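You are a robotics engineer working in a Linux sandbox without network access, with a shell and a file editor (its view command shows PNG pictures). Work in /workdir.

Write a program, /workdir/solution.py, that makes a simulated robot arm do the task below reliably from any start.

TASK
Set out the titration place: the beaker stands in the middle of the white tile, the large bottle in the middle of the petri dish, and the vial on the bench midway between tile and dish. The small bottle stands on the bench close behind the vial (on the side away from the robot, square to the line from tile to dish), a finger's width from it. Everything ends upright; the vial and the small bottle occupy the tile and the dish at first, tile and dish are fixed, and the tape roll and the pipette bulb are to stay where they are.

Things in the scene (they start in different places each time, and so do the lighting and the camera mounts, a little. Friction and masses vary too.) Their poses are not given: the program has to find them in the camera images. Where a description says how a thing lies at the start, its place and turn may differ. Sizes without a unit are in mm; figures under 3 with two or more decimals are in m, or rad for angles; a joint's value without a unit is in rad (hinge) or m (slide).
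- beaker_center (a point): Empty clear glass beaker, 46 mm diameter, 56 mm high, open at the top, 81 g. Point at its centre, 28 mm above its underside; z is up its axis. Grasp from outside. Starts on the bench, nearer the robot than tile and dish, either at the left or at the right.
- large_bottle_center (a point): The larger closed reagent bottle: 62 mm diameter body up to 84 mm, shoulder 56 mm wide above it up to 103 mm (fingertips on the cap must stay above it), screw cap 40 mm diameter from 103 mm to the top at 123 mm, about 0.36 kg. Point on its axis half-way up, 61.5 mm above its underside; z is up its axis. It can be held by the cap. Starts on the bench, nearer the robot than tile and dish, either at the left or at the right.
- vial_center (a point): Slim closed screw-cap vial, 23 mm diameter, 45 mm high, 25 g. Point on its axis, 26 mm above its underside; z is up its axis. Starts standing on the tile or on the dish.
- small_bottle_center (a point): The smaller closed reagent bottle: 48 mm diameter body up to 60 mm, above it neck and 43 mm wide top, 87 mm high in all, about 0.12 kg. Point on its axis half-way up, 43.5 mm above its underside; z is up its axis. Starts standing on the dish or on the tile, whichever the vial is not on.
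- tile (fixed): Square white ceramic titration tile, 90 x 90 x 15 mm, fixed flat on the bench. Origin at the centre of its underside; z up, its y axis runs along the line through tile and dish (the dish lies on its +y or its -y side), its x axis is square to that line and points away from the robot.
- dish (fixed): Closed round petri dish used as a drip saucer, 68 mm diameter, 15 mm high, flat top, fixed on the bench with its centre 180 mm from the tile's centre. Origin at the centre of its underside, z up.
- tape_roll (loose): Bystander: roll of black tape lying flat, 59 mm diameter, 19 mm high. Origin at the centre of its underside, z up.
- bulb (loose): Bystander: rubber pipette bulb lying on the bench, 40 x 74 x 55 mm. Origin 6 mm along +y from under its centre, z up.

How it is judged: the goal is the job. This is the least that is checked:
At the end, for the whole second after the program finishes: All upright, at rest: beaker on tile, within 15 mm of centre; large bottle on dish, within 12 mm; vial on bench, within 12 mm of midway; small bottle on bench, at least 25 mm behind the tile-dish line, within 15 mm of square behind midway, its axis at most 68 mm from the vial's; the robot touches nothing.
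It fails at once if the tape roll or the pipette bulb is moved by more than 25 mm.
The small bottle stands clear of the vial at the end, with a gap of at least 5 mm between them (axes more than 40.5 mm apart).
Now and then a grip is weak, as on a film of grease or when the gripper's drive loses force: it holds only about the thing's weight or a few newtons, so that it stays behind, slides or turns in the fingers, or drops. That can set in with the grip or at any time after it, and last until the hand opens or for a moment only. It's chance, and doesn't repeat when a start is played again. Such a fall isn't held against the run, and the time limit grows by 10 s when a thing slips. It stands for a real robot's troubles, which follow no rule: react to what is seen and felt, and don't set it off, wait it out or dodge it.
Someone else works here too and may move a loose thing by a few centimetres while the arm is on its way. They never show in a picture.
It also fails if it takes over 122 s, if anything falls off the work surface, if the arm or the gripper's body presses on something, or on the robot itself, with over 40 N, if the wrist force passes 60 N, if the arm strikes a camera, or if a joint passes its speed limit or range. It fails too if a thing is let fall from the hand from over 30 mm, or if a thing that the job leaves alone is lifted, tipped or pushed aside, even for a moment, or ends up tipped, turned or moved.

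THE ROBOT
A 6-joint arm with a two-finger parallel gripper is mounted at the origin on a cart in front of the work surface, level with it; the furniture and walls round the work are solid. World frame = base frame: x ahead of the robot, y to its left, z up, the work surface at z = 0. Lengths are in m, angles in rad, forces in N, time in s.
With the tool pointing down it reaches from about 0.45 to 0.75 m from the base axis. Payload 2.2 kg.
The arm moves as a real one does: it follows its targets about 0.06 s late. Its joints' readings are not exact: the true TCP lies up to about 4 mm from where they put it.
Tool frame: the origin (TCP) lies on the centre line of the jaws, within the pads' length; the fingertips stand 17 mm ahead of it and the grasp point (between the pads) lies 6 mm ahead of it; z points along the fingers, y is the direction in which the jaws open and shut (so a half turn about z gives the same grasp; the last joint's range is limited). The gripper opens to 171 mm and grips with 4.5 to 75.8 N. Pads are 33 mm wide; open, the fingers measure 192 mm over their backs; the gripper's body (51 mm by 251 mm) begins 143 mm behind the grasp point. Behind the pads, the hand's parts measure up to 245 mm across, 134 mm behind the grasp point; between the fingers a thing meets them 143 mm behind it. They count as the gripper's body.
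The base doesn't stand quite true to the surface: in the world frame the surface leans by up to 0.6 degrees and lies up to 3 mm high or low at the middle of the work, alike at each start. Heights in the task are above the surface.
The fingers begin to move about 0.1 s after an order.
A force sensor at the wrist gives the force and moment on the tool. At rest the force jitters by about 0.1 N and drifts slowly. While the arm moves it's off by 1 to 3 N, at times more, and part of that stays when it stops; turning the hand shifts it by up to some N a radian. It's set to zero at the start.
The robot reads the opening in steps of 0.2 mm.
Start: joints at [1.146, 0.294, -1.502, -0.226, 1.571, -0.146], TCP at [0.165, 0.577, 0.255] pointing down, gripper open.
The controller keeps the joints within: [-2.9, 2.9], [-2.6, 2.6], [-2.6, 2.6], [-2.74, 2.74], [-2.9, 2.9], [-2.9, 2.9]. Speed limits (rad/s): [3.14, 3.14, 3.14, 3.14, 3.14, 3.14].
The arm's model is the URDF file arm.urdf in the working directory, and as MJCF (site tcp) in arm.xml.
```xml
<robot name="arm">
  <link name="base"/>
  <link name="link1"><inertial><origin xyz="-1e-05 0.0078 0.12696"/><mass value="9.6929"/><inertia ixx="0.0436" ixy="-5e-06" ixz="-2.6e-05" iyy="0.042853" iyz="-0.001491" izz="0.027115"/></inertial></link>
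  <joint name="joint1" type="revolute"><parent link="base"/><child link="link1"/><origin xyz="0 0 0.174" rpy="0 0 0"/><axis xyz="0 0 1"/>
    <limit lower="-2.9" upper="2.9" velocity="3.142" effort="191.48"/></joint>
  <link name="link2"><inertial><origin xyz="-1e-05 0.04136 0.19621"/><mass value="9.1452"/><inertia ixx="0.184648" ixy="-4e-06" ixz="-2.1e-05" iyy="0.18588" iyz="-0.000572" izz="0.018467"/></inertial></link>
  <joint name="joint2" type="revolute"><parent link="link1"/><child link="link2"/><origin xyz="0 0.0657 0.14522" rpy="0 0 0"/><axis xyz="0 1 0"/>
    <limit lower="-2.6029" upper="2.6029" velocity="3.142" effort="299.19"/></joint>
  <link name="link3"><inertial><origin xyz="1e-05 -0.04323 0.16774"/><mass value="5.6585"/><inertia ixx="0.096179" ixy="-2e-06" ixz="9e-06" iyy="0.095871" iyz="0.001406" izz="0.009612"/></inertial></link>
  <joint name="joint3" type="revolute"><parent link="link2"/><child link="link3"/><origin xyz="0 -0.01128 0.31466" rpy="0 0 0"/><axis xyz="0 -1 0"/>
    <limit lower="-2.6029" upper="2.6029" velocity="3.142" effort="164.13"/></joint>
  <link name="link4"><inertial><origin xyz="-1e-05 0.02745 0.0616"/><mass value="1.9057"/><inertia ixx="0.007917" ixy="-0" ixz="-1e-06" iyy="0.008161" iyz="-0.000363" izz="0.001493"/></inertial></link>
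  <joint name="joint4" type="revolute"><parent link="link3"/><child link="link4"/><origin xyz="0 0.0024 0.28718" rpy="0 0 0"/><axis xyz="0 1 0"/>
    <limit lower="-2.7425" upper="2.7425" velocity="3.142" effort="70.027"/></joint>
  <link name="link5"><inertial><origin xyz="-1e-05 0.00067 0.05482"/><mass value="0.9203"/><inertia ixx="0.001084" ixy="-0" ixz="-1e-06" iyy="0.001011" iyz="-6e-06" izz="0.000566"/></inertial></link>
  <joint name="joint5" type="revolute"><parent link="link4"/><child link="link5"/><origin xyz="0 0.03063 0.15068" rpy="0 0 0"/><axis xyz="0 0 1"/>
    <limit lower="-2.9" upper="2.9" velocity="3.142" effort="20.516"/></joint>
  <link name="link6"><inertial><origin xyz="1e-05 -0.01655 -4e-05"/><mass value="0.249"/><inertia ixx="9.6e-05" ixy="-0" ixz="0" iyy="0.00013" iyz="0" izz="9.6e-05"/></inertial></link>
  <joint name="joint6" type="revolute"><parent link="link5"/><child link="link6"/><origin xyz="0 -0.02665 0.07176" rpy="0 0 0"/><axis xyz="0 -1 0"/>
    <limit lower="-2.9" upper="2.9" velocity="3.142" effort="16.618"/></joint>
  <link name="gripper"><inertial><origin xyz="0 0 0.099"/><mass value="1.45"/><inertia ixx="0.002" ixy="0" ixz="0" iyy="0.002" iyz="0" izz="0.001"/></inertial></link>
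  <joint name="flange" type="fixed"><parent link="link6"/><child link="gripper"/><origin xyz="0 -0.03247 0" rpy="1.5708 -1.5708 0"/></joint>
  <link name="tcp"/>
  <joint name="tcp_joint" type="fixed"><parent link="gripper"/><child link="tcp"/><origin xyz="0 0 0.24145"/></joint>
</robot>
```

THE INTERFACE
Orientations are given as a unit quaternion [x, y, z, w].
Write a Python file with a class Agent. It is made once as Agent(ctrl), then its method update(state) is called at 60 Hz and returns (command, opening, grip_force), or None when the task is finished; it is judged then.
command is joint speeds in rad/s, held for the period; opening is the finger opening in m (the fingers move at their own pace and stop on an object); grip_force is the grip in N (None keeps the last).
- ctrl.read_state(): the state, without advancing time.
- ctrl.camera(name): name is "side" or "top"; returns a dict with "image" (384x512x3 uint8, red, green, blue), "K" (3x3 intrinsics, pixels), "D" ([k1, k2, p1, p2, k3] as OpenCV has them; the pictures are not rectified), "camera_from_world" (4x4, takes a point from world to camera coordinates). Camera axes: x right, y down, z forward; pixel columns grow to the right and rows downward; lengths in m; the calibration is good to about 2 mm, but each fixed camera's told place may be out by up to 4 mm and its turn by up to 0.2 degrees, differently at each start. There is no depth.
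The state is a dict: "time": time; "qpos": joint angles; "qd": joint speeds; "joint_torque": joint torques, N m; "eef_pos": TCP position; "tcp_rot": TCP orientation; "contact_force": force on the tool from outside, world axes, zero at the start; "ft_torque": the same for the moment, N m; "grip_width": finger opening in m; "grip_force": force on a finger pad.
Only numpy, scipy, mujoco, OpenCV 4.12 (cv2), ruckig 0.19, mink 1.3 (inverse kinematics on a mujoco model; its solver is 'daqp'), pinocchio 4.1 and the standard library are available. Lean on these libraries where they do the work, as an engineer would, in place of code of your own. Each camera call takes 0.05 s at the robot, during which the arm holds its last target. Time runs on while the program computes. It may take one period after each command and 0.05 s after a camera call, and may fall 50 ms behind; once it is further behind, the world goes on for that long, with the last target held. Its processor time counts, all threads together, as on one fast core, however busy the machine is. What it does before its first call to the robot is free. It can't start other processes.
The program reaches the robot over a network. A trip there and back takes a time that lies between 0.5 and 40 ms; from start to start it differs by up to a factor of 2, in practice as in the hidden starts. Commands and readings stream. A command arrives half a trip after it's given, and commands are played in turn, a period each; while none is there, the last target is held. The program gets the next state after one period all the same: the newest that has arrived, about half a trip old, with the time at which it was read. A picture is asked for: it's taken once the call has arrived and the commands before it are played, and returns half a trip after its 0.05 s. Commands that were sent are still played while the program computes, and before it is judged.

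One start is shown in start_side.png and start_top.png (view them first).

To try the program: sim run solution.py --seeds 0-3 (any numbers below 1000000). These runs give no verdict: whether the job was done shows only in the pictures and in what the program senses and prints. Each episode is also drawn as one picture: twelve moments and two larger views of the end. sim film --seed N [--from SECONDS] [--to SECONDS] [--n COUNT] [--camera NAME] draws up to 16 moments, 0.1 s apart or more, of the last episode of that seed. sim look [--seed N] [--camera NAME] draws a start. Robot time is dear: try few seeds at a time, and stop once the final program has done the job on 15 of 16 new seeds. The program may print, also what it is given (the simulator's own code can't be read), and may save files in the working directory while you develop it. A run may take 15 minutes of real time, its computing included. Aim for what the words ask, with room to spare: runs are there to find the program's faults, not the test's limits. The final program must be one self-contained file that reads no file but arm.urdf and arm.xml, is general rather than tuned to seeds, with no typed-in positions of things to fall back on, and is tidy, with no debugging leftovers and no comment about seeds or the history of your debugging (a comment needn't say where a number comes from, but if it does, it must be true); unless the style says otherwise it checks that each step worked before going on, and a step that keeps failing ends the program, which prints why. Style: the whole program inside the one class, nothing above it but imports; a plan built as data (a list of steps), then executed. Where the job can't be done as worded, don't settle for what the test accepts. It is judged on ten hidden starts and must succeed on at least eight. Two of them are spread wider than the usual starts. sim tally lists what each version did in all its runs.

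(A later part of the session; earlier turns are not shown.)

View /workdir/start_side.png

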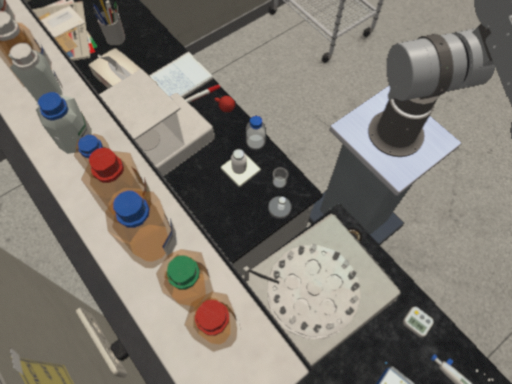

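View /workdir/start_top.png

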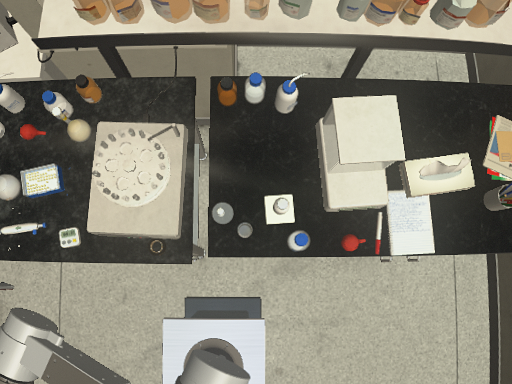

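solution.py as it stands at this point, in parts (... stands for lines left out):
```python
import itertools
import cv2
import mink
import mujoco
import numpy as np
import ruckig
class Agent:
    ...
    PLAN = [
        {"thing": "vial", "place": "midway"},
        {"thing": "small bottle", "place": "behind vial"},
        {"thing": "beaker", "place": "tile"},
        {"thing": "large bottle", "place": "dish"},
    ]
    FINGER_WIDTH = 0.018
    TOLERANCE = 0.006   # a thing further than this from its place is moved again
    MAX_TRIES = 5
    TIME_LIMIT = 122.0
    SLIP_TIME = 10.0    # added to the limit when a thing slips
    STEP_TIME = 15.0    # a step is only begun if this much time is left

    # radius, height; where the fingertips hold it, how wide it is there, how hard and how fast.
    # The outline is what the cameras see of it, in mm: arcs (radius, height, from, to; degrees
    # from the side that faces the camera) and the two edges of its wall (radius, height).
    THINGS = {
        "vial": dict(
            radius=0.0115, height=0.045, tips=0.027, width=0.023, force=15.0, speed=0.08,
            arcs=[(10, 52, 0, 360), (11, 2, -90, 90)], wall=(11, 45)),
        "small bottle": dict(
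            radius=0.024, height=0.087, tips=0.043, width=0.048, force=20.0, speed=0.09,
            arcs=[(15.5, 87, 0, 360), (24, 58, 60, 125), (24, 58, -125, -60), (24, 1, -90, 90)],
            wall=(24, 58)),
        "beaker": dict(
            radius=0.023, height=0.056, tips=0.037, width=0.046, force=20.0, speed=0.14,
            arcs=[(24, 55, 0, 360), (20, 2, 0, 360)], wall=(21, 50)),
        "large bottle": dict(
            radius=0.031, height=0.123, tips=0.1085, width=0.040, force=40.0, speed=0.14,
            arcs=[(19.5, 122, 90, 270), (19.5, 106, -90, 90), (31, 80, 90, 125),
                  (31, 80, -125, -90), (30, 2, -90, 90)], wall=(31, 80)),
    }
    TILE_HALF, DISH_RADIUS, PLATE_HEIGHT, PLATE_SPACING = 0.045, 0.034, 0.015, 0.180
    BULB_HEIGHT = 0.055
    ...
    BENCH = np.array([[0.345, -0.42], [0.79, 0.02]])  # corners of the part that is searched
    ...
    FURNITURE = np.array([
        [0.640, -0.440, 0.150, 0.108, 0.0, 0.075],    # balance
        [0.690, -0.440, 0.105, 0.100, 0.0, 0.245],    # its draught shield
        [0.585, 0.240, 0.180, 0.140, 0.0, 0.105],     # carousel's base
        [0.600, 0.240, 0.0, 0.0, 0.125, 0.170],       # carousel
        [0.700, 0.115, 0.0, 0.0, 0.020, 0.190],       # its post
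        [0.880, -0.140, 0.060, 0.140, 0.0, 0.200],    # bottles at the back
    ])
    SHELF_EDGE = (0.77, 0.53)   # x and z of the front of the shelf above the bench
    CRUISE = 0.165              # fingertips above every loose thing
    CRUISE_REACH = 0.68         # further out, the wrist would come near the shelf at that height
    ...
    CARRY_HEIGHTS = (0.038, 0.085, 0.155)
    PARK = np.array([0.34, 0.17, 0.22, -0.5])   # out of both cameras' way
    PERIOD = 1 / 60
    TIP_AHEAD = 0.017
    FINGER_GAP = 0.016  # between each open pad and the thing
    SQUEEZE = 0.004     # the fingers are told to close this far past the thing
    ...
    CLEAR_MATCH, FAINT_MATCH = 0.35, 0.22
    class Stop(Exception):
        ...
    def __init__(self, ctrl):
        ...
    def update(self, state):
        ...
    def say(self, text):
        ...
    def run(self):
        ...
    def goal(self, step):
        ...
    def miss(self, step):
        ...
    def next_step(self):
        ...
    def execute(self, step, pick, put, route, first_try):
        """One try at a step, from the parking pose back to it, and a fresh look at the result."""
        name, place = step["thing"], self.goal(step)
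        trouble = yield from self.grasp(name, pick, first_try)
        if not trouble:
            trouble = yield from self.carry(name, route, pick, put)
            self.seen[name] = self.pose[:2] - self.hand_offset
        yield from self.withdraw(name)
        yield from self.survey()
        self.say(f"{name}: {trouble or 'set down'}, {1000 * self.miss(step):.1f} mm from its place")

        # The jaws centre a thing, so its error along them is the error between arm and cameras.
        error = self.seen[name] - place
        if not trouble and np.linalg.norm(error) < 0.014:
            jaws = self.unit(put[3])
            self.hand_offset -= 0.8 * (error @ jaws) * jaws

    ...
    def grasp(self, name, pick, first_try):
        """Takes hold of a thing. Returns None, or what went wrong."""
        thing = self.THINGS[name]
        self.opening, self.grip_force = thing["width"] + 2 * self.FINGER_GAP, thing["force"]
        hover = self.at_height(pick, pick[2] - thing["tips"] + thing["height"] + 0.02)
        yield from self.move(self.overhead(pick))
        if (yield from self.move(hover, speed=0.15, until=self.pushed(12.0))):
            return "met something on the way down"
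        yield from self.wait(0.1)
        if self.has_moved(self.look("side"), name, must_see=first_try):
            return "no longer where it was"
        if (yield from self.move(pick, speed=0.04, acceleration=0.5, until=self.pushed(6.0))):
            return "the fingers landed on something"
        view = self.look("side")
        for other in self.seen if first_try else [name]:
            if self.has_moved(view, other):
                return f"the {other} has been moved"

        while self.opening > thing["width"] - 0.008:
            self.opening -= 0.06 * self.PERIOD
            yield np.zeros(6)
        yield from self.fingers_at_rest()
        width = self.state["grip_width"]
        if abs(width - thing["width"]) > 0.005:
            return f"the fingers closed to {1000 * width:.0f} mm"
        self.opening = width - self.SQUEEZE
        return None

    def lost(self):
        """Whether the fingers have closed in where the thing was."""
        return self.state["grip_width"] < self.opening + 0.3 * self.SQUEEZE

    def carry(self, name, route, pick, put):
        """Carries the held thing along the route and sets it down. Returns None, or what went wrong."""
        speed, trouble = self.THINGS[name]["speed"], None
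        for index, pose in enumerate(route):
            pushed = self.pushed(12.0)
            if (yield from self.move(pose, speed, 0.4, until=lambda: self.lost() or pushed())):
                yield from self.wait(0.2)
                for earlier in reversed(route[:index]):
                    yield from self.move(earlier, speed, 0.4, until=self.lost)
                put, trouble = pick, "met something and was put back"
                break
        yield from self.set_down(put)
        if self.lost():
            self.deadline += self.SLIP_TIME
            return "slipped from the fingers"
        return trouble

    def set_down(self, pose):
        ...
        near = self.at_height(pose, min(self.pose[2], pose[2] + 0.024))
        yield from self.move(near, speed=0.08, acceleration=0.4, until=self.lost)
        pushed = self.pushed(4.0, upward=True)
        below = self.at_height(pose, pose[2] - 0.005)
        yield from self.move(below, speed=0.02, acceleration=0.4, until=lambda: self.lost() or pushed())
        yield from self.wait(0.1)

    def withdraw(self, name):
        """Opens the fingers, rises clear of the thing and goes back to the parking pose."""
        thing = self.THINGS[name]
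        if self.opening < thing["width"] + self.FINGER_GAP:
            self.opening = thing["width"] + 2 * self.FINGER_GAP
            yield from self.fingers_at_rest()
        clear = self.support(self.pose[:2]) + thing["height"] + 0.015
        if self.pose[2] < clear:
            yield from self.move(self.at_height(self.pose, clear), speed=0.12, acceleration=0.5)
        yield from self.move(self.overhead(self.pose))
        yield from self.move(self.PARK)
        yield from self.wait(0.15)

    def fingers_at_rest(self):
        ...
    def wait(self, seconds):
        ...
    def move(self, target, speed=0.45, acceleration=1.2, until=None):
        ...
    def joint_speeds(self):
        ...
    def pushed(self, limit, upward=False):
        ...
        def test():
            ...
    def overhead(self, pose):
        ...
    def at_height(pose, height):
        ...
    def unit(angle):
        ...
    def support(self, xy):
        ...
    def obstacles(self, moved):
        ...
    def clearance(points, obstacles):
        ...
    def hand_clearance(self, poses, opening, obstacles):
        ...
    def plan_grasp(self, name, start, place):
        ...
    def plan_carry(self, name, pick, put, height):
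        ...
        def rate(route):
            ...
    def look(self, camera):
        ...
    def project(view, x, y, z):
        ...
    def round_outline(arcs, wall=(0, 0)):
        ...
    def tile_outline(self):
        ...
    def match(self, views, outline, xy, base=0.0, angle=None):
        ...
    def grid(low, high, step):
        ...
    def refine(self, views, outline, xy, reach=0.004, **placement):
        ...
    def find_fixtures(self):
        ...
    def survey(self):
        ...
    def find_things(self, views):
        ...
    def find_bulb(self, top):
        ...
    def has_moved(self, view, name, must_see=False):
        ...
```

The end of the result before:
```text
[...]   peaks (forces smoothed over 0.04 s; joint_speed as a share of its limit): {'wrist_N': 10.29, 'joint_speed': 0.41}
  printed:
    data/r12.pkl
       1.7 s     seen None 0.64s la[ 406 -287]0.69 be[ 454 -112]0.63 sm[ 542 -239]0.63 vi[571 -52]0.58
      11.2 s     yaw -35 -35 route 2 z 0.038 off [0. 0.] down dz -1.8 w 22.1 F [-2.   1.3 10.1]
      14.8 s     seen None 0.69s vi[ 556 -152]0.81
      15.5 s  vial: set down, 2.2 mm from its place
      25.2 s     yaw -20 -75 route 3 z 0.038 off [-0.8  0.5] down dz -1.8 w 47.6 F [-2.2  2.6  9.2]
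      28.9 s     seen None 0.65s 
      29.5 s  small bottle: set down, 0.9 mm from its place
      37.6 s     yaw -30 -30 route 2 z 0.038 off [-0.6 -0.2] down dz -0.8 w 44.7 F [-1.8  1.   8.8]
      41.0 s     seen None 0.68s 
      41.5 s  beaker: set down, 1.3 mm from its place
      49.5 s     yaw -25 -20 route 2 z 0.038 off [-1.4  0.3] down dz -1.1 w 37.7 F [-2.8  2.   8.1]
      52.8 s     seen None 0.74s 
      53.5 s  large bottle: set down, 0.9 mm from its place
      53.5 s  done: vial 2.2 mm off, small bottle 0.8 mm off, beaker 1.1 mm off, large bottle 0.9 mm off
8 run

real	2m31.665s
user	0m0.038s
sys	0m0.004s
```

```bash
cd /workdir; cat > /tmp/drop.py <<'E'
import mujoco,numpy as np,sys
from multiprocessing import Pool
O={'vial':([(.0115,0,.045,.025)],.027,15,1),'small':([(.024,0,.06,.1),(.018,.06,.087,.02)],.043,20,1),'beaker':([(.0225,0,.056,.081)],.037,20,0),'large':([(.031,0,.084,.32),(.028,.084,.103,.03),(.019,.103,.123,.01)],.1085,40,0)}
def trial(a):
    n,v,H,seed=a;rng=np.random.default_rng(seed);parts,tips,F,fromplate=O[n];mass=sum(p[3] for p in parts)
    r=[p[0] for p in parts if p[1]<=tips<p[2]][0];D=.095 if fromplate else .18;z0=.015*fromplate;z1=.015-z0
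    ang=rng.uniform(0,np.pi);off=rng.uniform(-.004,.004);mu=rng.uniform(.4,1)
    g=''.join(f'<geom type="cylinder" size="{a} {(c-b)/2}" pos="0 0 {(b+c)/2}" mass="{m}" friction="{mu}"/>' for a,b,c,m in parts)
    f=''.join(f'<body pos="{off} {s*(r+.005)} .02"><joint name="f{s}" type="slide" axis="0 {-s} 0" damping="60" armature=".5"/><geom name="p{s}" type="box" size=".0165 .005 .02" mass=".05" priority="1" condim="4" friction="1 .005" solref=".005 1"/></body>' for s in(1,-1))
    m=mujoco.MjModel.from_xml_string(f'''<mujoco><compiler angle="radian"/><option timestep=".001" cone="elliptic" impratio="10" integrator="implicitfast"/><default><geom solref=".008 1"/></default><worldbody><geom type="plane" size="1 1 1" friction="{mu}"/><geom type="cylinder" size=".04 .0075" pos="{0 if fromplate else D} 0 .0075" friction="{mu}"/>
    <body pos="0 0 {z0}"><freejoint/>{g}</body><body pos="0 0 {z0+tips}" gravcomp="1"><joint name="x" type="slide" axis="1 0 0"/><joint name="z" type="slide"/><geom size=".01" pos="0 0 .2" mass="3"/><body euler="0 0 {ang}">{f}</body></body></worldbody>
    <equality><joint joint1="f1" joint2="f-1" solref=".004 1"/></equality><actuator><position joint="x" kp="20000" kv="500"/><position joint="z" kp="20000" kv="500"/><position joint="f1" kp="30000" forcerange="{-2*F} {2*F}"/></actuator></mujoco>''')
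    d=mujoco.MjData(m);d.ctrl[2]=.002
    def prof(L,v):
        T=L/v+v/.4 if L>v*v/.4 else 2*(L/.4)**.5;t=np.arange(0,T+.05,.001);s=np.cumsum(np.clip(np.minimum(t,T-t)*.4,0,v));return s/s[-1]*L
    up=prof(H-z0,v);X=prof(D,v);dn=np.linspace(0,H-z1+.001,1300)
    P=np.vstack([np.zeros((300,2)),np.c_[up*0,up],np.c_[X,X*0+up[-1]],np.c_[dn*0+D,up[-1]-dn]])
    on=rng.integers(200,len(P));hold=mass*9.81*rng.uniform(.3,1.3);stop=len(P);k=0;offt=on+(99999 if rng.random()<.6 else rng.integers(50,400))
    pads=[m.geom('p1').id,m.geom('p-1').id]
    while k<stop:
        if k==on:m.geom_friction[pads,:2]=np.array([1,.005])*hold/(2*F)
        if k==offt:m.geom_friction[pads,:2]=[1,.005]
        d.ctrl[:2]=P[k];mujoco.mj_step(m,d);k+=1
        if k>300 and d.qpos[9]>.0014 and stop==len(P):stop=min(len(P),k+150)
    mujoco.mj_step(m,d,300);d.ctrl[2]=-.016;mujoco.mj_step(m,d,1200)
    return np.degrees(np.arccos(np.clip(d.xmat[1][8],-1,1)))
if __name__=='__main__':
  with Pool(4) as p:
    for n in O:
      for H in(.024,.038):
        print(n,H,*['v%.2f: lean %2d down %2d |'%(v,((t>8)&(t<45)).sum(),(t>=45).sum()) for v in(.05,.09,.14,.2) for t in[np.array(p.map(trial,[(n,v,H,s) for s in range(100)]))]],flush=True)
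E
time python /tmp/drop.py
```

```text
vial 0.024 v0.05: lean  2 down  6 | v0.09: lean  0 down  4 | v0.14: lean  0 down  7 | v0.20: lean  0 down  7 |
vial 0.038 v0.05: lean  1 down  5 | v0.09: lean  0 down  2 | v0.14: lean  2 down  0 | v0.20: lean  2 down  0 |
small 0.024 v0.05: lean  0 down  4 | v0.09: lean  0 down  4 | v0.14: lean  0 down  7 | v0.20: lean  0 down  6 |
small 0.038 v0.05: lean  1 down  6 | v0.09: lean  2 down  6 | v0.14: lean  0 down  4 | v0.20: lean  0 down  3 |
beaker 0.024 v0.05: lean  1 down  4 | v0.09: lean  0 down  5 | v0.14: lean  1 down  6 | v0.20: lean  2 down  4 |
beaker 0.038 v0.05: lean  0 down  3 | v0.09: lean  0 down  8 | v0.14: lean  0 down  2 | v0.20: lean  0 down  0 |
large 0.024 v0.05: lean  3 down 11 | v0.09: lean  3 down  9 | v0.14: lean  4 down  6 | v0.20: lean  3 down  1 |
large 0.038 v0.05: lean  0 down  8 | v0.09: lean  0 down 10 | v0.14: lean  0 down  4 | v0.20: lean  0 down  1 |

real	1m51.928s
user	6m51.750s
sys	0m0.373s
```

```bash
cd /workdir; python - <<'E'
import re
s=open('solution.py').read()
def R(a,b):
    global s
    assert s.count(a)==1,(s.count(a),a)
    s=s.replace(a,b)
def B(a,z,b):
    global s
    i=s.index(a);j=s.index(z,i) if z else len(s);s=s[:i]+b+s[j:]
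s=re.sub(r"(force=\d+\.0), speed=[\d.]+,",r"\1,",s)
R("# radius, height; where the fingertips hold it, how wide it is there, how hard and how fast.","# Radius and height; how high the fingertips hold it, how wide it is there, and the grip force.")
B("    def carry(","    def withdraw",'''    def carry(self, route, pick, put):
        """Carries the held thing along the route and sets it down. Returns None or the trouble."""
        pace, trouble = dict(speed=0.16, acceleration=0.5), None
        for index, pose in enumerate(route):
            pushed = self.pushed(12.0)
            if (yield from self.move(pose, **pace, until=lambda: self.lost() or pushed())):
                yield from self.wait(0.2)
                for earlier in reversed(route[:index]):
                    yield from self.move(earlier, **pace, until=self.lost)
                put, trouble = pick, "met something and was put back"
                break
        yield from self.set_down(put)
        if self.lost():
            self.deadline += self.SLIP_TIME
            return "slipped from the fingers"
        return trouble

    def set_down(self, pose):
        """Lowers the held thing until it is felt to stand; it may have slid down in the fingers."""
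        near = self.at_height(pose, min(self.pose[2], pose[2] + 0.024))
        below = self.at_height(pose, pose[2] - 0.005)
        yield from self.move(near, speed=0.08, acceleration=0.4, until=self.lost)
        yield from self.wait(0.15)
        hanging = self.state["contact_force"][2]
        while not self.lost() and self.pose[2] > below[2] + 0.001:
            pushed = self.pushed(4.0, upward=True)
            yield from self.move(below, speed=0.02, acceleration=0.4,
                                 until=lambda: self.lost() or pushed())
            yield from self.wait(0.15)
            if self.state["contact_force"][2] > hanging + 3.0:
                return

''')
R("self.carry(name, route,","self.carry(route,")
R('Takes hold of a thing. Returns None, or what went wrong.','Takes hold of a thing. Returns None or the trouble.')
R("""        if self.has_moved(self.look("side"), name, must_see=first_try):
            return "no longer where it was\"""","""        if self.has_moved(self.look("side"), name, must_see=first_try):
            return "not seen where it was\"""")
R("""        self.say(f"{name}: {trouble or 'set down'}, {1000 * self.miss(step):.1f} mm from its place")""","""        self.say(f"{name}: {trouble or 'set down'}; {1000 * self.miss(step):.1f} mm from its place")""")
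open('solution.py','w').write(s)
E
awk 'length>100{print FILENAME":"FNR": "length}' solution.py; cat solution.py
```

```text
solution.py:376: 101
solution.py:394: 102
solution.py:399: 105
solution.py:458: 101
solution.py:479: 102
solution.py:579: 102
solution.py:582: 102
import itertools

import cv2
import mink
import mujoco
import numpy as np
import ruckig


class Agent:
    """Sets out the titration place: look, move one thing, look again, until the plan holds.

    A pose is (x, y, height of the fingertips, direction of the jaws), with the tool pointing down.
    Actions are generators that yield one arm command per period.
    """

    # ---------------------------------------------------------------- the job

    PLAN = [
        {"thing": "vial", "place": "midway"},
        {"thing": "small bottle", "place": "behind vial"},
        {"thing": "beaker", "place": "tile"},
        {"thing": "large bottle", "place": "dish"},
    ]
    FINGER_WIDTH = 0.018
    TOLERANCE = 0.006   # a thing further than this from its place is moved again
    MAX_TRIES = 5
    TIME_LIMIT = 122.0
    SLIP_TIME = 10.0    # added to the limit when a thing slips
    STEP_TIME = 15.0    # a step is only begun if this much time is left

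    # Radius and height; how high the fingertips hold it, how wide it is there, and the grip force.
    # The outline is what the cameras see of it, in mm: arcs (radius, height, from, to; degrees
    # from the side that faces the camera) and the two edges of its wall (radius, height).
    THINGS = {
        "vial": dict(
            radius=0.0115, height=0.045, tips=0.027, width=0.023, force=15.0,
            arcs=[(10, 52, 0, 360), (11, 2, -90, 90)], wall=(11, 45)),
        "small bottle": dict(
            radius=0.024, height=0.087, tips=0.043, width=0.048, force=20.0,
            arcs=[(15.5, 87, 0, 360), (24, 58, 60, 125), (24, 58, -125, -60), (24, 1, -90, 90)],
            wall=(24, 58)),
        "beaker": dict(
            radius=0.023, height=0.056, tips=0.037, width=0.046, force=20.0,
            arcs=[(24, 55, 0, 360), (20, 2, 0, 360)], wall=(21, 50)),
        "large bottle": dict(
            radius=0.031, height=0.123, tips=0.1085, width=0.040, force=40.0,
            arcs=[(19.5, 122, 90, 270), (19.5, 106, -90, 90), (31, 80, 90, 125),
                  (31, 80, -125, -90), (30, 2, -90, 90)], wall=(31, 80)),
    }
    TILE_HALF, DISH_RADIUS, PLATE_HEIGHT, PLATE_SPACING = 0.045, 0.034, 0.015, 0.180
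    BULB_HEIGHT = 0.055

    # ---------------------------------------------------------------- the cell

    BENCH = np.array([[0.345, -0.42], [0.79, 0.02]])  # corners of the part that is searched
    # Keep-out zones as (x, y, half length, half width, corner radius, height).
    FURNITURE = np.array([
        [0.640, -0.440, 0.150, 0.108, 0.0, 0.075],    # balance
        [0.690, -0.440, 0.105, 0.100, 0.0, 0.245],    # its draught shield
        [0.585, 0.240, 0.180, 0.140, 0.0, 0.105],     # carousel's base
        [0.600, 0.240, 0.0, 0.0, 0.125, 0.170],       # carousel
        [0.700, 0.115, 0.0, 0.0, 0.020, 0.190],       # its post
        [0.880, -0.140, 0.060, 0.140, 0.0, 0.200],    # bottles at the back
    ])
    SHELF_EDGE = (0.77, 0.53)   # x and z of the front of the shelf above the bench
    CRUISE = 0.165              # fingertips above every loose thing
    CRUISE_REACH = 0.68         # further out, the wrist would come near the shelf at that height
    # Underside of a carried thing: the lowest that is free, so that it stays upright if it drops.
    CARRY_HEIGHTS = (0.038, 0.085, 0.155)
    PARK = np.array([0.34, 0.17, 0.22, -0.5])   # out of both cameras' way

    PERIOD = 1 / 60
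    TIP_AHEAD = 0.017
    FINGER_GAP = 0.016  # between each open pad and the thing
    SQUEEZE = 0.004     # the fingers are told to close this far past the thing
    # Least score of an outline match (1 is perfect): against the dark bench, and on tile or dish.
    CLEAR_MATCH, FAINT_MATCH = 0.35, 0.22

    class Stop(Exception):
        """The job cannot go on."""

    def __init__(self, ctrl):
        cv2.setNumThreads(1)
        self.ctrl = ctrl
        model = mujoco.MjModel.from_xml_path("arm.xml")
        self.arm = mink.Configuration(model)
        self.tcp_task = mink.FrameTask("tcp", "site", position_cost=1.0, orientation_cost=0.5)
        self.limits = [mink.ConfigurationLimit(model, min_distance_from_limits=0.03),
                       mink.VelocityLimit(model, {f"joint{i}": 2.4 for i in range(1, 7)})]
        self.outlines = {name: self.round_outline(thing["arcs"], thing["wall"])
                         for name, thing in self.THINGS.items()}
        self.view_offset = {"top": np.zeros(2), "side": np.zeros(2)}
        self.hand_offset = np.zeros(2)  # from where the cameras put a point to where the arm does
        self.tile = self.dish = self.behind = self.bulb = None
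        self.side_eye = None
        self.seen, self.side_score = {}, {}
        self.deadline = self.TIME_LIMIT

        self.state = ctrl.read_state()
        self.arm.update(np.array(self.state["qpos"]))
        tcp = self.arm.get_transform_frame_to_world("tcp", "site").as_matrix()
        self.pose = np.r_[tcp[:3, 3] - [0, 0, self.TIP_AHEAD], np.arctan2(tcp[1, 1], tcp[0, 1])]
        self.opening, self.grip_force = self.state["grip_width"], 20.0
        self.job = self.run()

    def update(self, state):
        self.state = state
        command = next(self.job, None)
        return None if command is None else (command, self.opening, self.grip_force)

    def say(self, text):
        print(f"{self.state['time']:6.1f} s  {text}")

    # ---------------------------------------------------------------- executing the plan

    def run(self):
        try:
            yield from self.move(self.PARK)
            yield from self.wait(0.2)
            self.find_fixtures()
            yield from self.survey()
            tries = {step["thing"]: 0 for step in self.PLAN}
            while choice := self.next_step():
                name = choice[0]["thing"]
                if tries[name] == self.MAX_TRIES:
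                    raise self.Stop(f"the {name} is not in place after {tries[name]} tries")
                if self.state["time"] > self.deadline - self.STEP_TIME:
                    raise self.Stop(f"no time is left to move the {name}")
                tries[name] += 1
                yield from self.execute(*choice, first_try=tries[name] == 1)
            self.say("done: " + ", ".join(
                f"{step['thing']} {1000 * self.miss(step):.1f} mm off" for step in self.PLAN))
        except self.Stop as reason:
            self.say(f"stopped: {reason}")

    def goal(self, step):
        """Where the step's thing is to stand."""
        midway = (self.tile + self.dish) / 2
        if step["place"] != "behind vial":
            return {"midway": midway, "tile": self.tile, "dish": self.dish}[step["place"]]
        distance = (self.THINGS["vial"]["radius"] + self.FINGER_WIDTH
                    + self.THINGS[step["thing"]]["radius"])
        vial = self.seen["vial"] - midway
        if np.linalg.norm(vial) < self.TOLERANCE:
            distance += vial @ self.behind
        return midway + distance * self.behind

    def miss(self, step):
        return np.linalg.norm(self.seen[step["thing"]] - self.goal(step))

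    def next_step(self):
        """Of the steps not yet met whose place is free, the first with the lowest carry.

        Returns (step, pick, put, route), or None if all steps are met.
        """
        open_steps = [step for step in self.PLAN if self.miss(step) > self.TOLERANCE]
        if not open_steps:
            return None
        for height, step in itertools.product(self.CARRY_HEIGHTS, open_steps):
            name, place = step["thing"], self.goal(step)
            room = self.clearance(np.r_[place, 0.0], self.obstacles(name))
            if room > self.THINGS[name]["radius"] + 0.008:
                pick, put = self.plan_grasp(name, self.seen[name], place)
                if route := self.plan_carry(name, pick, put, height):
                    return step, pick, put, route
        raise self.Stop(f"the {open_steps[0]['thing']} has no free way to its place")

    def execute(self, step, pick, put, route, first_try):
        """One try at a step, from the parking pose back to it, and a fresh look at the result."""
        name, place = step["thing"], self.goal(step)
        trouble = yield from self.grasp(name, pick, first_try)
        if not trouble:
            trouble = yield from self.carry(route, pick, put)
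            self.seen[name] = self.pose[:2] - self.hand_offset
        yield from self.withdraw(name)
        yield from self.survey()
        self.say(f"{name}: {trouble or 'set down'}; {1000 * self.miss(step):.1f} mm from its place")

        # The jaws centre a thing, so its error along them is the error between arm and cameras.
        error = self.seen[name] - place
        if not trouble and np.linalg.norm(error) < 0.014:
            jaws = self.unit(put[3])
            self.hand_offset -= 0.8 * (error @ jaws) * jaws

    # ---------------------------------------------------------------- handling a thing

    def grasp(self, name, pick, first_try):
        """Takes hold of a thing. Returns None or the trouble."""
        thing = self.THINGS[name]
        self.opening, self.grip_force = thing["width"] + 2 * self.FINGER_GAP, thing["force"]
        hover = self.at_height(pick, pick[2] - thing["tips"] + thing["height"] + 0.02)
        yield from self.move(self.overhead(pick))
        if (yield from self.move(hover, speed=0.15, until=self.pushed(12.0))):
            return "met something on the way down"
        yield from self.wait(0.1)
        if self.has_moved(self.look("side"), name, must_see=first_try):
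            return "not seen where it was"
        if (yield from self.move(pick, speed=0.04, acceleration=0.5, until=self.pushed(6.0))):
            return "the fingers landed on something"
        view = self.look("side")
        for other in self.seen if first_try else [name]:
            if self.has_moved(view, other):
                return f"the {other} has been moved"

        while self.opening > thing["width"] - 0.008:
            self.opening -= 0.06 * self.PERIOD
            yield np.zeros(6)
        yield from self.fingers_at_rest()
        width = self.state["grip_width"]
        if abs(width - thing["width"]) > 0.005:
            return f"the fingers closed to {1000 * width:.0f} mm"
        self.opening = width - self.SQUEEZE
        return None

    def lost(self):
        """Whether the fingers have closed in where the thing was."""
        return self.state["grip_width"] < self.opening + 0.3 * self.SQUEEZE

    def carry(self, route, pick, put):
        """Carries the held thing along the route and sets it down. Returns None or the trouble."""
        pace, trouble = dict(speed=0.16, acceleration=0.5), None
        for index, pose in enumerate(route):
            pushed = self.pushed(12.0)
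            if (yield from self.move(pose, **pace, until=lambda: self.lost() or pushed())):
                yield from self.wait(0.2)
                for earlier in reversed(route[:index]):
                    yield from self.move(earlier, **pace, until=self.lost)
                put, trouble = pick, "met something and was put back"
                break
        yield from self.set_down(put)
        if self.lost():
            self.deadline += self.SLIP_TIME
            return "slipped from the fingers"
        return trouble

    def set_down(self, pose):
        """Lowers the held thing until it is felt to stand; it may have slid down in the fingers."""
        near = self.at_height(pose, min(self.pose[2], pose[2] + 0.024))
        below = self.at_height(pose, pose[2] - 0.005)
        yield from self.move(near, speed=0.08, acceleration=0.4, until=self.lost)
        yield from self.wait(0.15)
        hanging = self.state["contact_force"][2]
        while not self.lost() and self.pose[2] > below[2] + 0.001:
            pushed = self.pushed(4.0, upward=True)
            yield from self.move(below, speed=0.02, acceleration=0.4,
                                 until=lambda: self.lost() or pushed())
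            yield from self.wait(0.15)
            if self.state["contact_force"][2] > hanging + 3.0:
                return

    def withdraw(self, name):
        """Opens the fingers, rises clear of the thing and goes back to the parking pose."""
        thing = self.THINGS[name]
        if self.opening < thing["width"] + self.FINGER_GAP:
            self.opening = thing["width"] + 2 * self.FINGER_GAP
            yield from self.fingers_at_rest()
        clear = self.support(self.pose[:2]) + thing["height"] + 0.015
        if self.pose[2] < clear:
            yield from self.move(self.at_height(self.pose, clear), speed=0.12, acceleration=0.5)
        yield from self.move(self.overhead(self.pose))
        yield from self.move(self.PARK)
        yield from self.wait(0.15)

    def fingers_at_rest(self):
        yield from self.wait(0.25)
        for _ in range(15):
            width = self.state["grip_width"]
            yield from self.wait(0.1)
            if abs(self.state["grip_width"] - width) < 0.0005:
                return

    # ---------------------------------------------------------------- moving

    def wait(self, seconds):
        for _ in range(round(seconds / self.PERIOD)):
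            yield np.zeros(6)

    def move(self, target, speed=0.45, acceleration=1.2, until=None):
        """Moves in a straight line. Brakes as soon as until() holds, and returns whether it did."""
        start, travel = self.pose, target - self.pose
        length = max(np.linalg.norm(travel[:3]), abs(travel[3]) * speed / 1.5)
        if until and until():
            return True
        if length < 1e-4:
            return False
        generator = ruckig.Ruckig(1, self.PERIOD)
        now, out = ruckig.InputParameter(1), ruckig.OutputParameter(1)
        now.target_position = [length]
        now.max_velocity, now.max_acceleration = [speed], [acceleration]
        now.max_jerk = [8 * acceleration]
        stopped, result = False, ruckig.Result.Working
        while result == ruckig.Result.Working:
            if until and not stopped and until():
                stopped = True
                now.control_interface = ruckig.ControlInterface.Velocity
                now.max_acceleration, now.max_jerk = [2.0], [60.0]
            result = generator.update(now, out)
            out.pass_to_input(now)
            self.pose = start + travel * out.new_position[0] / length
            yield self.joint_speeds()
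        return stopped

    def joint_speeds(self):
        """The command that takes the arm's target to self.pose within one period."""
        x, y, z, angle = self.pose
        jaws, down = np.r_[self.unit(angle), 0.0], np.array([0.0, 0.0, -1.0])
        rotation = mink.SO3.from_matrix(np.column_stack([np.cross(jaws, down), jaws, down]))
        self.tcp_task.set_target(mink.SE3.from_rotation_and_translation(
            rotation, np.array([x, y, z + self.TIP_AHEAD])))
< truncated lines 318-341 >
...:
        return np.array([np.cos(angle), np.sin(angle)])

    # ---------------------------------------------------------------- keeping clear

    def support(self, xy):
        """Height of what a thing at xy stands on."""
        axes = np.array([self.behind, [-self.behind[1], self.behind[0]]])
        on_tile = np.abs((xy - self.tile) @ axes.T).max(-1) < self.TILE_HALF
        on_dish = np.linalg.norm(xy - self.dish, axis=-1) < self.DISH_RADIUS
        return self.PLATE_HEIGHT * (on_tile | on_dish)

    def obstacles(self, moved):
        """Everything but the moved thing, in the form of FURNITURE."""
        things = [[*xy, 0, 0, self.THINGS[name]["radius"],
                   self.support(xy) + self.THINGS[name]["height"]]
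                  for name, xy in self.seen.items() if name != moved]
        bulb = [[*xy, 0, 0, 0.003, self.BULB_HEIGHT] for xy in self.bulb]
        return np.vstack([self.FURNITURE, *things, *bulb])

    @staticmethod
    def clearance(points, obstacles):
        """Distance from each point to the nearest obstacle, sideways or above it."""
        x, y, z = np.moveaxis(points[..., None, :], -1, 0)
        ox, oy, length, width, radius, height = obstacles.T
        sideways = np.hypot(np.maximum(abs(x - ox) - length, 0), np.maximum(abs(y - oy) - width, 0))
        return np.maximum(sideways - radius, z - height).min(-1)

    def hand_clearance(self, poses, opening, obstacles):
        """Least distance from the fingers and the gripper's body to an obstacle, for each pose."""
        fingers = [(opening / 2 + back, side, up)
                   for back, up in ((0.0105, 0.0), (0.018, 0.04), (0.027, 0.085))
                   for side in (-0.0165, 0.0, 0.0165)]
        body = [(along, side, 0.145) for along in (0.06, 0.126) for side in (-0.026, 0.026)]
        half = np.array(fingers + body)
        along, side, up = np.vstack([half, half * [-1, 1, 1]]).T
        x, y, z, angle = poses.T[..., None]
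        points = np.stack([x + along * np.cos(angle) - side * np.sin(angle),
                           y + along * np.sin(angle) + side * np.cos(angle), z + up], -1)
        return self.clearance(points, obstacles).min(-1)

    def plan_grasp(self, name, start, place):
        """Poses for picking and putting: room for the hand, and a clear view for the side camera."""
        thing, obstacles = self.THINGS[name], self.obstacles(name)
        angles = np.radians(np.arange(-180, 15, 5))
        poses, costs = [], []
        for xy in (start, place):
            point = np.r_[xy + self.hand_offset, self.support(xy) + thing["tips"]]
            options = np.column_stack([np.tile(point, (len(angles), 1)), angles])
            room = self.hand_clearance(options, thing["width"] + 2 * self.FINGER_GAP, obstacles)
            poses.append(options)
            costs.append((np.maximum(0.03 - room, 0) / 0.01) ** 2)
        sight = self.side_eye[:2] - start
        in_view = np.cos(angles - np.arctan2(sight[1], sight[0])) ** 2
        cost = ((costs[0] + 1.5 * in_view + 0.1 * abs(angles - self.PARK[3]))[:, None]
                + costs[1] + 0.6 * abs(angles[:, None] - angles))
        first, second = np.unravel_index(cost.argmin(), cost.shape)
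        return poses[0][first], poses[1][second]

    def plan_carry(self, name, pick, put, height):
        """Waypoints from above the pick to above the put, round the other things; None if blocked."""
        thing, obstacles = self.THINGS[name], self.obstacles(name)
        start, end = (self.at_height(pose, height + thing["tips"]) for pose in (pick, put))
        travel = end - start
        aside = np.array([-travel[1], travel[0], 0, 0]) / np.linalg.norm(travel[:2])
        detours = itertools.product(((0.15,), (0.5,), (0.85,), (0.1, 0.9)), np.linspace(-0.14, 0.14, 14))
        routes = [[start, end]] + [
            [start, *(start + share * travel + offset * aside for share in shares), end]
            for shares, offset in detours]

        def rate(route):
            legs = list(itertools.pairwise(route))
            lengths = [np.linalg.norm((b - a)[:2]) for a, b in legs]
            poses = np.vstack([np.linspace(a, b, 2 + int(length / 0.012))
                               for (a, b), length in zip(legs, lengths)])
            underside = poses[:, :3] - [0, 0, thing["tips"]]
            room = np.minimum(self.clearance(underside, obstacles) - thing["radius"],
                              self.hand_clearance(poses, thing["width"], obstacles))
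            inside = np.minimum(poses[:, :2] - self.BENCH[0], self.BENCH[1] - poses[:, :2]).min(1)
            tight = np.maximum(0.025 - room, 0) ** 2 + np.maximum(0.05 - inside, 0) ** 2
            blocked = room.min() < min(0.010, room[0] - 0.001, room[-1] - 0.001)
            return blocked, sum(lengths) + 0.03 * len(legs) + 150 * tight.sum()

        ratings = [rate(route) for route in routes]
        blocked, _ = best = min(ratings)
        return None if blocked else routes[ratings.index(best)]

    # ---------------------------------------------------------------- seeing

    def look(self, camera):
        """A picture and its edges, as doubled angles whatever their contrast, outside the shelf."""
        view = dict(self.ctrl.camera(camera), offset=self.view_offset[camera])
        view["eye"] = np.linalg.inv(view["camera_from_world"])[:3, 3]
        image = cv2.resize(view["image"].astype(np.float32), None, fx=2, fy=2,
                           interpolation=cv2.INTER_CUBIC)
        image = cv2.GaussianBlur(image, (0, 0), 0.8)
        gx, gy = cv2.Sobel(image, -1, 1, 0, scale=0.25), cv2.Sobel(image, -1, 0, 1, scale=0.25)
        xx, yy, xy = (cv2.transform(product, np.full((1, 3), 1 / 3))
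                      for product in (gx * gx, gy * gy, gx * gy))
        strength = np.sqrt(xx + yy) + 1e-3
        scale = 1 / (strength * (cv2.dilate(strength, np.ones((5, 5))) + 4))

        visible = np.ones_like(scale)
        x, z = self.SHELF_EDGE
        y = np.linspace(-0.5, 0.3, 9)
        shelf = self.project(view, np.repeat([x, x + 0.1], len(y)), np.r_[y, y[::-1]], z)
        cv2.fillPoly(visible, [(2 * np.column_stack(shelf)).astype(np.int32)], 0)
        view["edges"] = cv2.merge([(xx - yy) * scale * visible, 2 * xy * scale * visible, visible])
        return view

    @staticmethod
    def project(view, x, y, z):
        """Pixel columns and rows of world points."""
        cx, cy, cz = (a * x + b * y + (c * z + d)
                      for a, b, c, d in view["camera_from_world"][:3].tolist())
        u, v = cx / cz, cy / cz
        k1, k2, p1, p2, k3 = np.ravel(view["D"]).tolist()
        r2 = u * u + v * v
        radial = 1 + r2 * (k1 + r2 * (k2 + r2 * k3)) + 2 * (p1 * v + p2 * u)
        (fx, _, u0), (_, fy, v0) = view["K"][:2].tolist()
        return fx * (u * radial + p2 * r2) + u0, fy * (v * radial + p1 * r2) + v0

    @staticmethod
    def round_outline(arcs, wall=(0, 0)):
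        """Short strokes along the outline of a round thing, as (start or end, xyz, stroke), in m."""
        strokes = []
        for radius, z, first, last in arcs:
            count = max(3, int(np.radians(last - first) * radius / 3.5))
            for angle in np.radians(first + (np.arange(count) + 0.5) / count * (last - first)):
                cos, sin = np.cos(angle), np.sin(angle)
                strokes.append([(radius * cos, radius * sin, z),
                                (radius * cos - sin, radius * sin + cos, z)])
        for y, z in itertools.product((-wall[0], wall[0]), range(5, wall[1], 10)):
            strokes.append([(0, y, z), (0, y, z + 1)])
        return np.array(strokes, np.float32).transpose(1, 2, 0) / 1000

    def tile_outline(self):
        half, z = self.TILE_HALF, self.PLATE_HEIGHT
        strokes = []
        for along, edge in itertools.product(np.linspace(-0.04, 0.04, 12), (-half, half)):
            strokes.append([(along, edge, z), (along + 0.001, edge, z)])
            strokes.append([(edge, along, z), (edge, along + 0.001, z)])
        return np.array(strokes, np.float32).transpose(1, 2, 0)

    def match(self, views, outline, xy, base=0.0, angle=None):
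        """How well the views' edges follow the outline at each xy. It faces the camera by default."""
        total = visible = 0.0
        for view in views:
            x, y = (xy + view["offset"]).T
            turn = np.arctan2(view["eye"][1] - y, view["eye"][0] - x) if angle is None else angle
            x, y, z, cos, sin = (np.asarray(a, np.float32).reshape(-1, 1)
                                 for a in (x, y, base, np.cos(turn), np.sin(turn)))
            (u, v), (u_end, v_end) = (
                self.project(view, x + cos * px - sin * py, y + sin * px + cos * py, z + pz)
                for px, py, pz in outline)
            du, dv = u_end - u, v_end - v
            edges = cv2.remap(view["edges"], 2 * u + 0.5, 2 * v + 0.5, cv2.INTER_LINEAR)
            along = edges[..., 0] * (dv * dv - du * du) - edges[..., 1] * 2 * du * dv
            total += (along / (du * du + dv * dv + 1e-9)).mean(1)
            visible += edges[..., 2].mean(1)
        return total / np.maximum(visible, 0.6 * len(views))

    @staticmethod
    def grid(low, high, step):
        axes = (np.arange(a, b + step / 2, step) for a, b in zip(low, high))
        return np.stack(np.meshgrid(*axes), -1).reshape(-1, 2)

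    def refine(self, views, outline, xy, reach=0.004, **placement):
        """The best match near xy, as (score, xy)."""
        for half, step in ((reach, 0.001), (0.0009, 0.0003)):
            points = self.grid(xy - half, xy + half, step)
            scores = self.match(views, outline, points, **placement)
            xy = points[scores.argmax()]
        return scores.max(), xy

    def find_fixtures(self):
        """Finds tile and dish, and the offsets that make the two cameras agree on them."""
        top, side = self.look("top"), self.look("side")
        square = self.tile_outline()
        points = self.grid(*self.BENCH, 0.005)
        angles = np.radians(np.arange(-45, 45, 7.5))
        scores = np.array([self.match([top], square, points, angle=angle) for angle in angles])
        turn, index = np.unravel_index(scores.argmax(), scores.shape)
        fits = [(*self.refine([top], square, points[index], angle=angle), angle)
                for angle in angles[turn] + np.radians(np.arange(-6, 7))]
        score, tile, angle = max(fits, key=lambda fit: fit[0])
        if score < self.CLEAR_MATCH:
            raise self.Stop("the tile is not to be seen")

        circle = self.round_outline([(1000 * self.DISH_RADIUS, 1000 * self.PLATE_HEIGHT, 0, 360)])
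        guesses = [tile + self.PLATE_SPACING * self.unit(angle + quarter * np.pi / 2)
                   for quarter in (-1, 1)]
        score, dish = max((self.refine([top], circle, guess, reach=0.008) for guess in guesses
                           if np.all((self.BENCH[0] < guess) & (guess < self.BENCH[1]))),
                          key=lambda fit: fit[0], default=(0.0, None))
        if score < self.CLEAR_MATCH:
            raise self.Stop("the dish is not to be seen")

        shifts = self.grid((-0.02, -0.02), (0.02, 0.02), 0.0007)
        scores = (self.match([side], square, tile + shifts, angle=angle)
                  + self.match([side], circle, dish + shifts))
        half = shifts[scores.argmax()] / 2
        self.view_offset = {"top": -half, "side": half}
        self.tile, self.dish, self.side_eye = tile + half, dish + half, side["eye"]
        line = (dish - tile) / np.linalg.norm(dish - tile)
        self.behind = np.array([line[1], -line[0]]) * np.sign(line[1])

    def survey(self):
        """Finds all loose things, taking new pictures if one of them is missing."""
        for _ in range(3):
            missing = self.find_things([self.look("top"), self.look("side")])
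            yield from self.wait(0.05)
            if not missing:
                return
            yield from self.wait(0.5)
        raise self.Stop(f"the {missing} is not to be seen standing upright")

    def find_things(self, views):
        """Gives each thing its best match, the surest first. Returns the name of one not found."""
        points = self.grid(*self.BENCH, 0.0035)
        points = points[self.clearance(np.c_[points, np.zeros(len(points))], self.FURNITURE) > 0]
        base = self.support(points)
        scores = {name: self.match(views, outline, points, base)
                  for name, outline in self.outlines.items()}
        for name, xy in self.seen.items():  # a thing is likelier near where it was left
            scores[name] -= np.minimum(np.linalg.norm(points - xy, axis=1), 0.15)
        while scores:
            name = max(scores, key=lambda other: scores[other].max())
            best = scores.pop(name).argmax()
            outline = self.outlines[name]
            score, xy = self.refine(views, outline, points[best], base=base[best])
            if score < (self.FAINT_MATCH if base[best] else self.CLEAR_MATCH):
                return name
            self.seen[name] = xy
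            self.side_score[name] = self.refine(views[1:], outline, xy, base=base[best])[0]
            for other in scores:
                taken = self.THINGS[name]["radius"] + self.THINGS[other]["radius"] - 0.004
                scores[other][np.linalg.norm(points - xy, axis=1) < taken] = -1
        self.find_bulb(views[0])
        return None

    def find_bulb(self, top):
        """Points along the outline of what is red on the bench."""
        points = self.grid(self.BENCH[0] - 0.05, self.BENCH[1], 0.002)
        shape = (-1, len(np.unique(points[:, 0])))
        u, v = self.project(top, *(points + top["offset"]).T.astype(np.float32), self.BULB_HEIGHT / 2)
        colours = cv2.remap(top["image"], u.reshape(shape), v.reshape(shape), cv2.INTER_LINEAR)
        red = colours[..., 0] > 1.3 * colours[..., 1:].max(-1) + 15
        contours, _ = cv2.findContours(red.astype(np.uint8), cv2.RETR_EXTERNAL, cv2.CHAIN_APPROX_NONE)
        self.bulb = [points.reshape(*shape, 2)[row, column]
                     for contour in contours for column, row in contour[::5, 0]]

    def has_moved(self, view, name, must_see=False):
        """Whether the side view shows the thing elsewhere or, with must_see, not in its place."""
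        outline, xy, before = self.outlines[name], self.seen[name], self.side_score[name]
        here, _ = self.refine([view], outline, xy, reach=0.003, base=self.support(xy))
        if here > 0.85 * before:
            return False
        points = self.grid(xy - 0.06, xy + 0.06, 0.002)
        for other, place in self.seen.items():
            apart = 0.007 if other == name else self.THINGS[other]["radius"] + 0.01
            points = points[np.linalg.norm(points - place, axis=1) > apart]
        elsewhere = self.match([view], outline, points, self.support(points)).max()
        return must_see or elsewhere > max(here + 0.05, 0.85 * before, 0.4)
```

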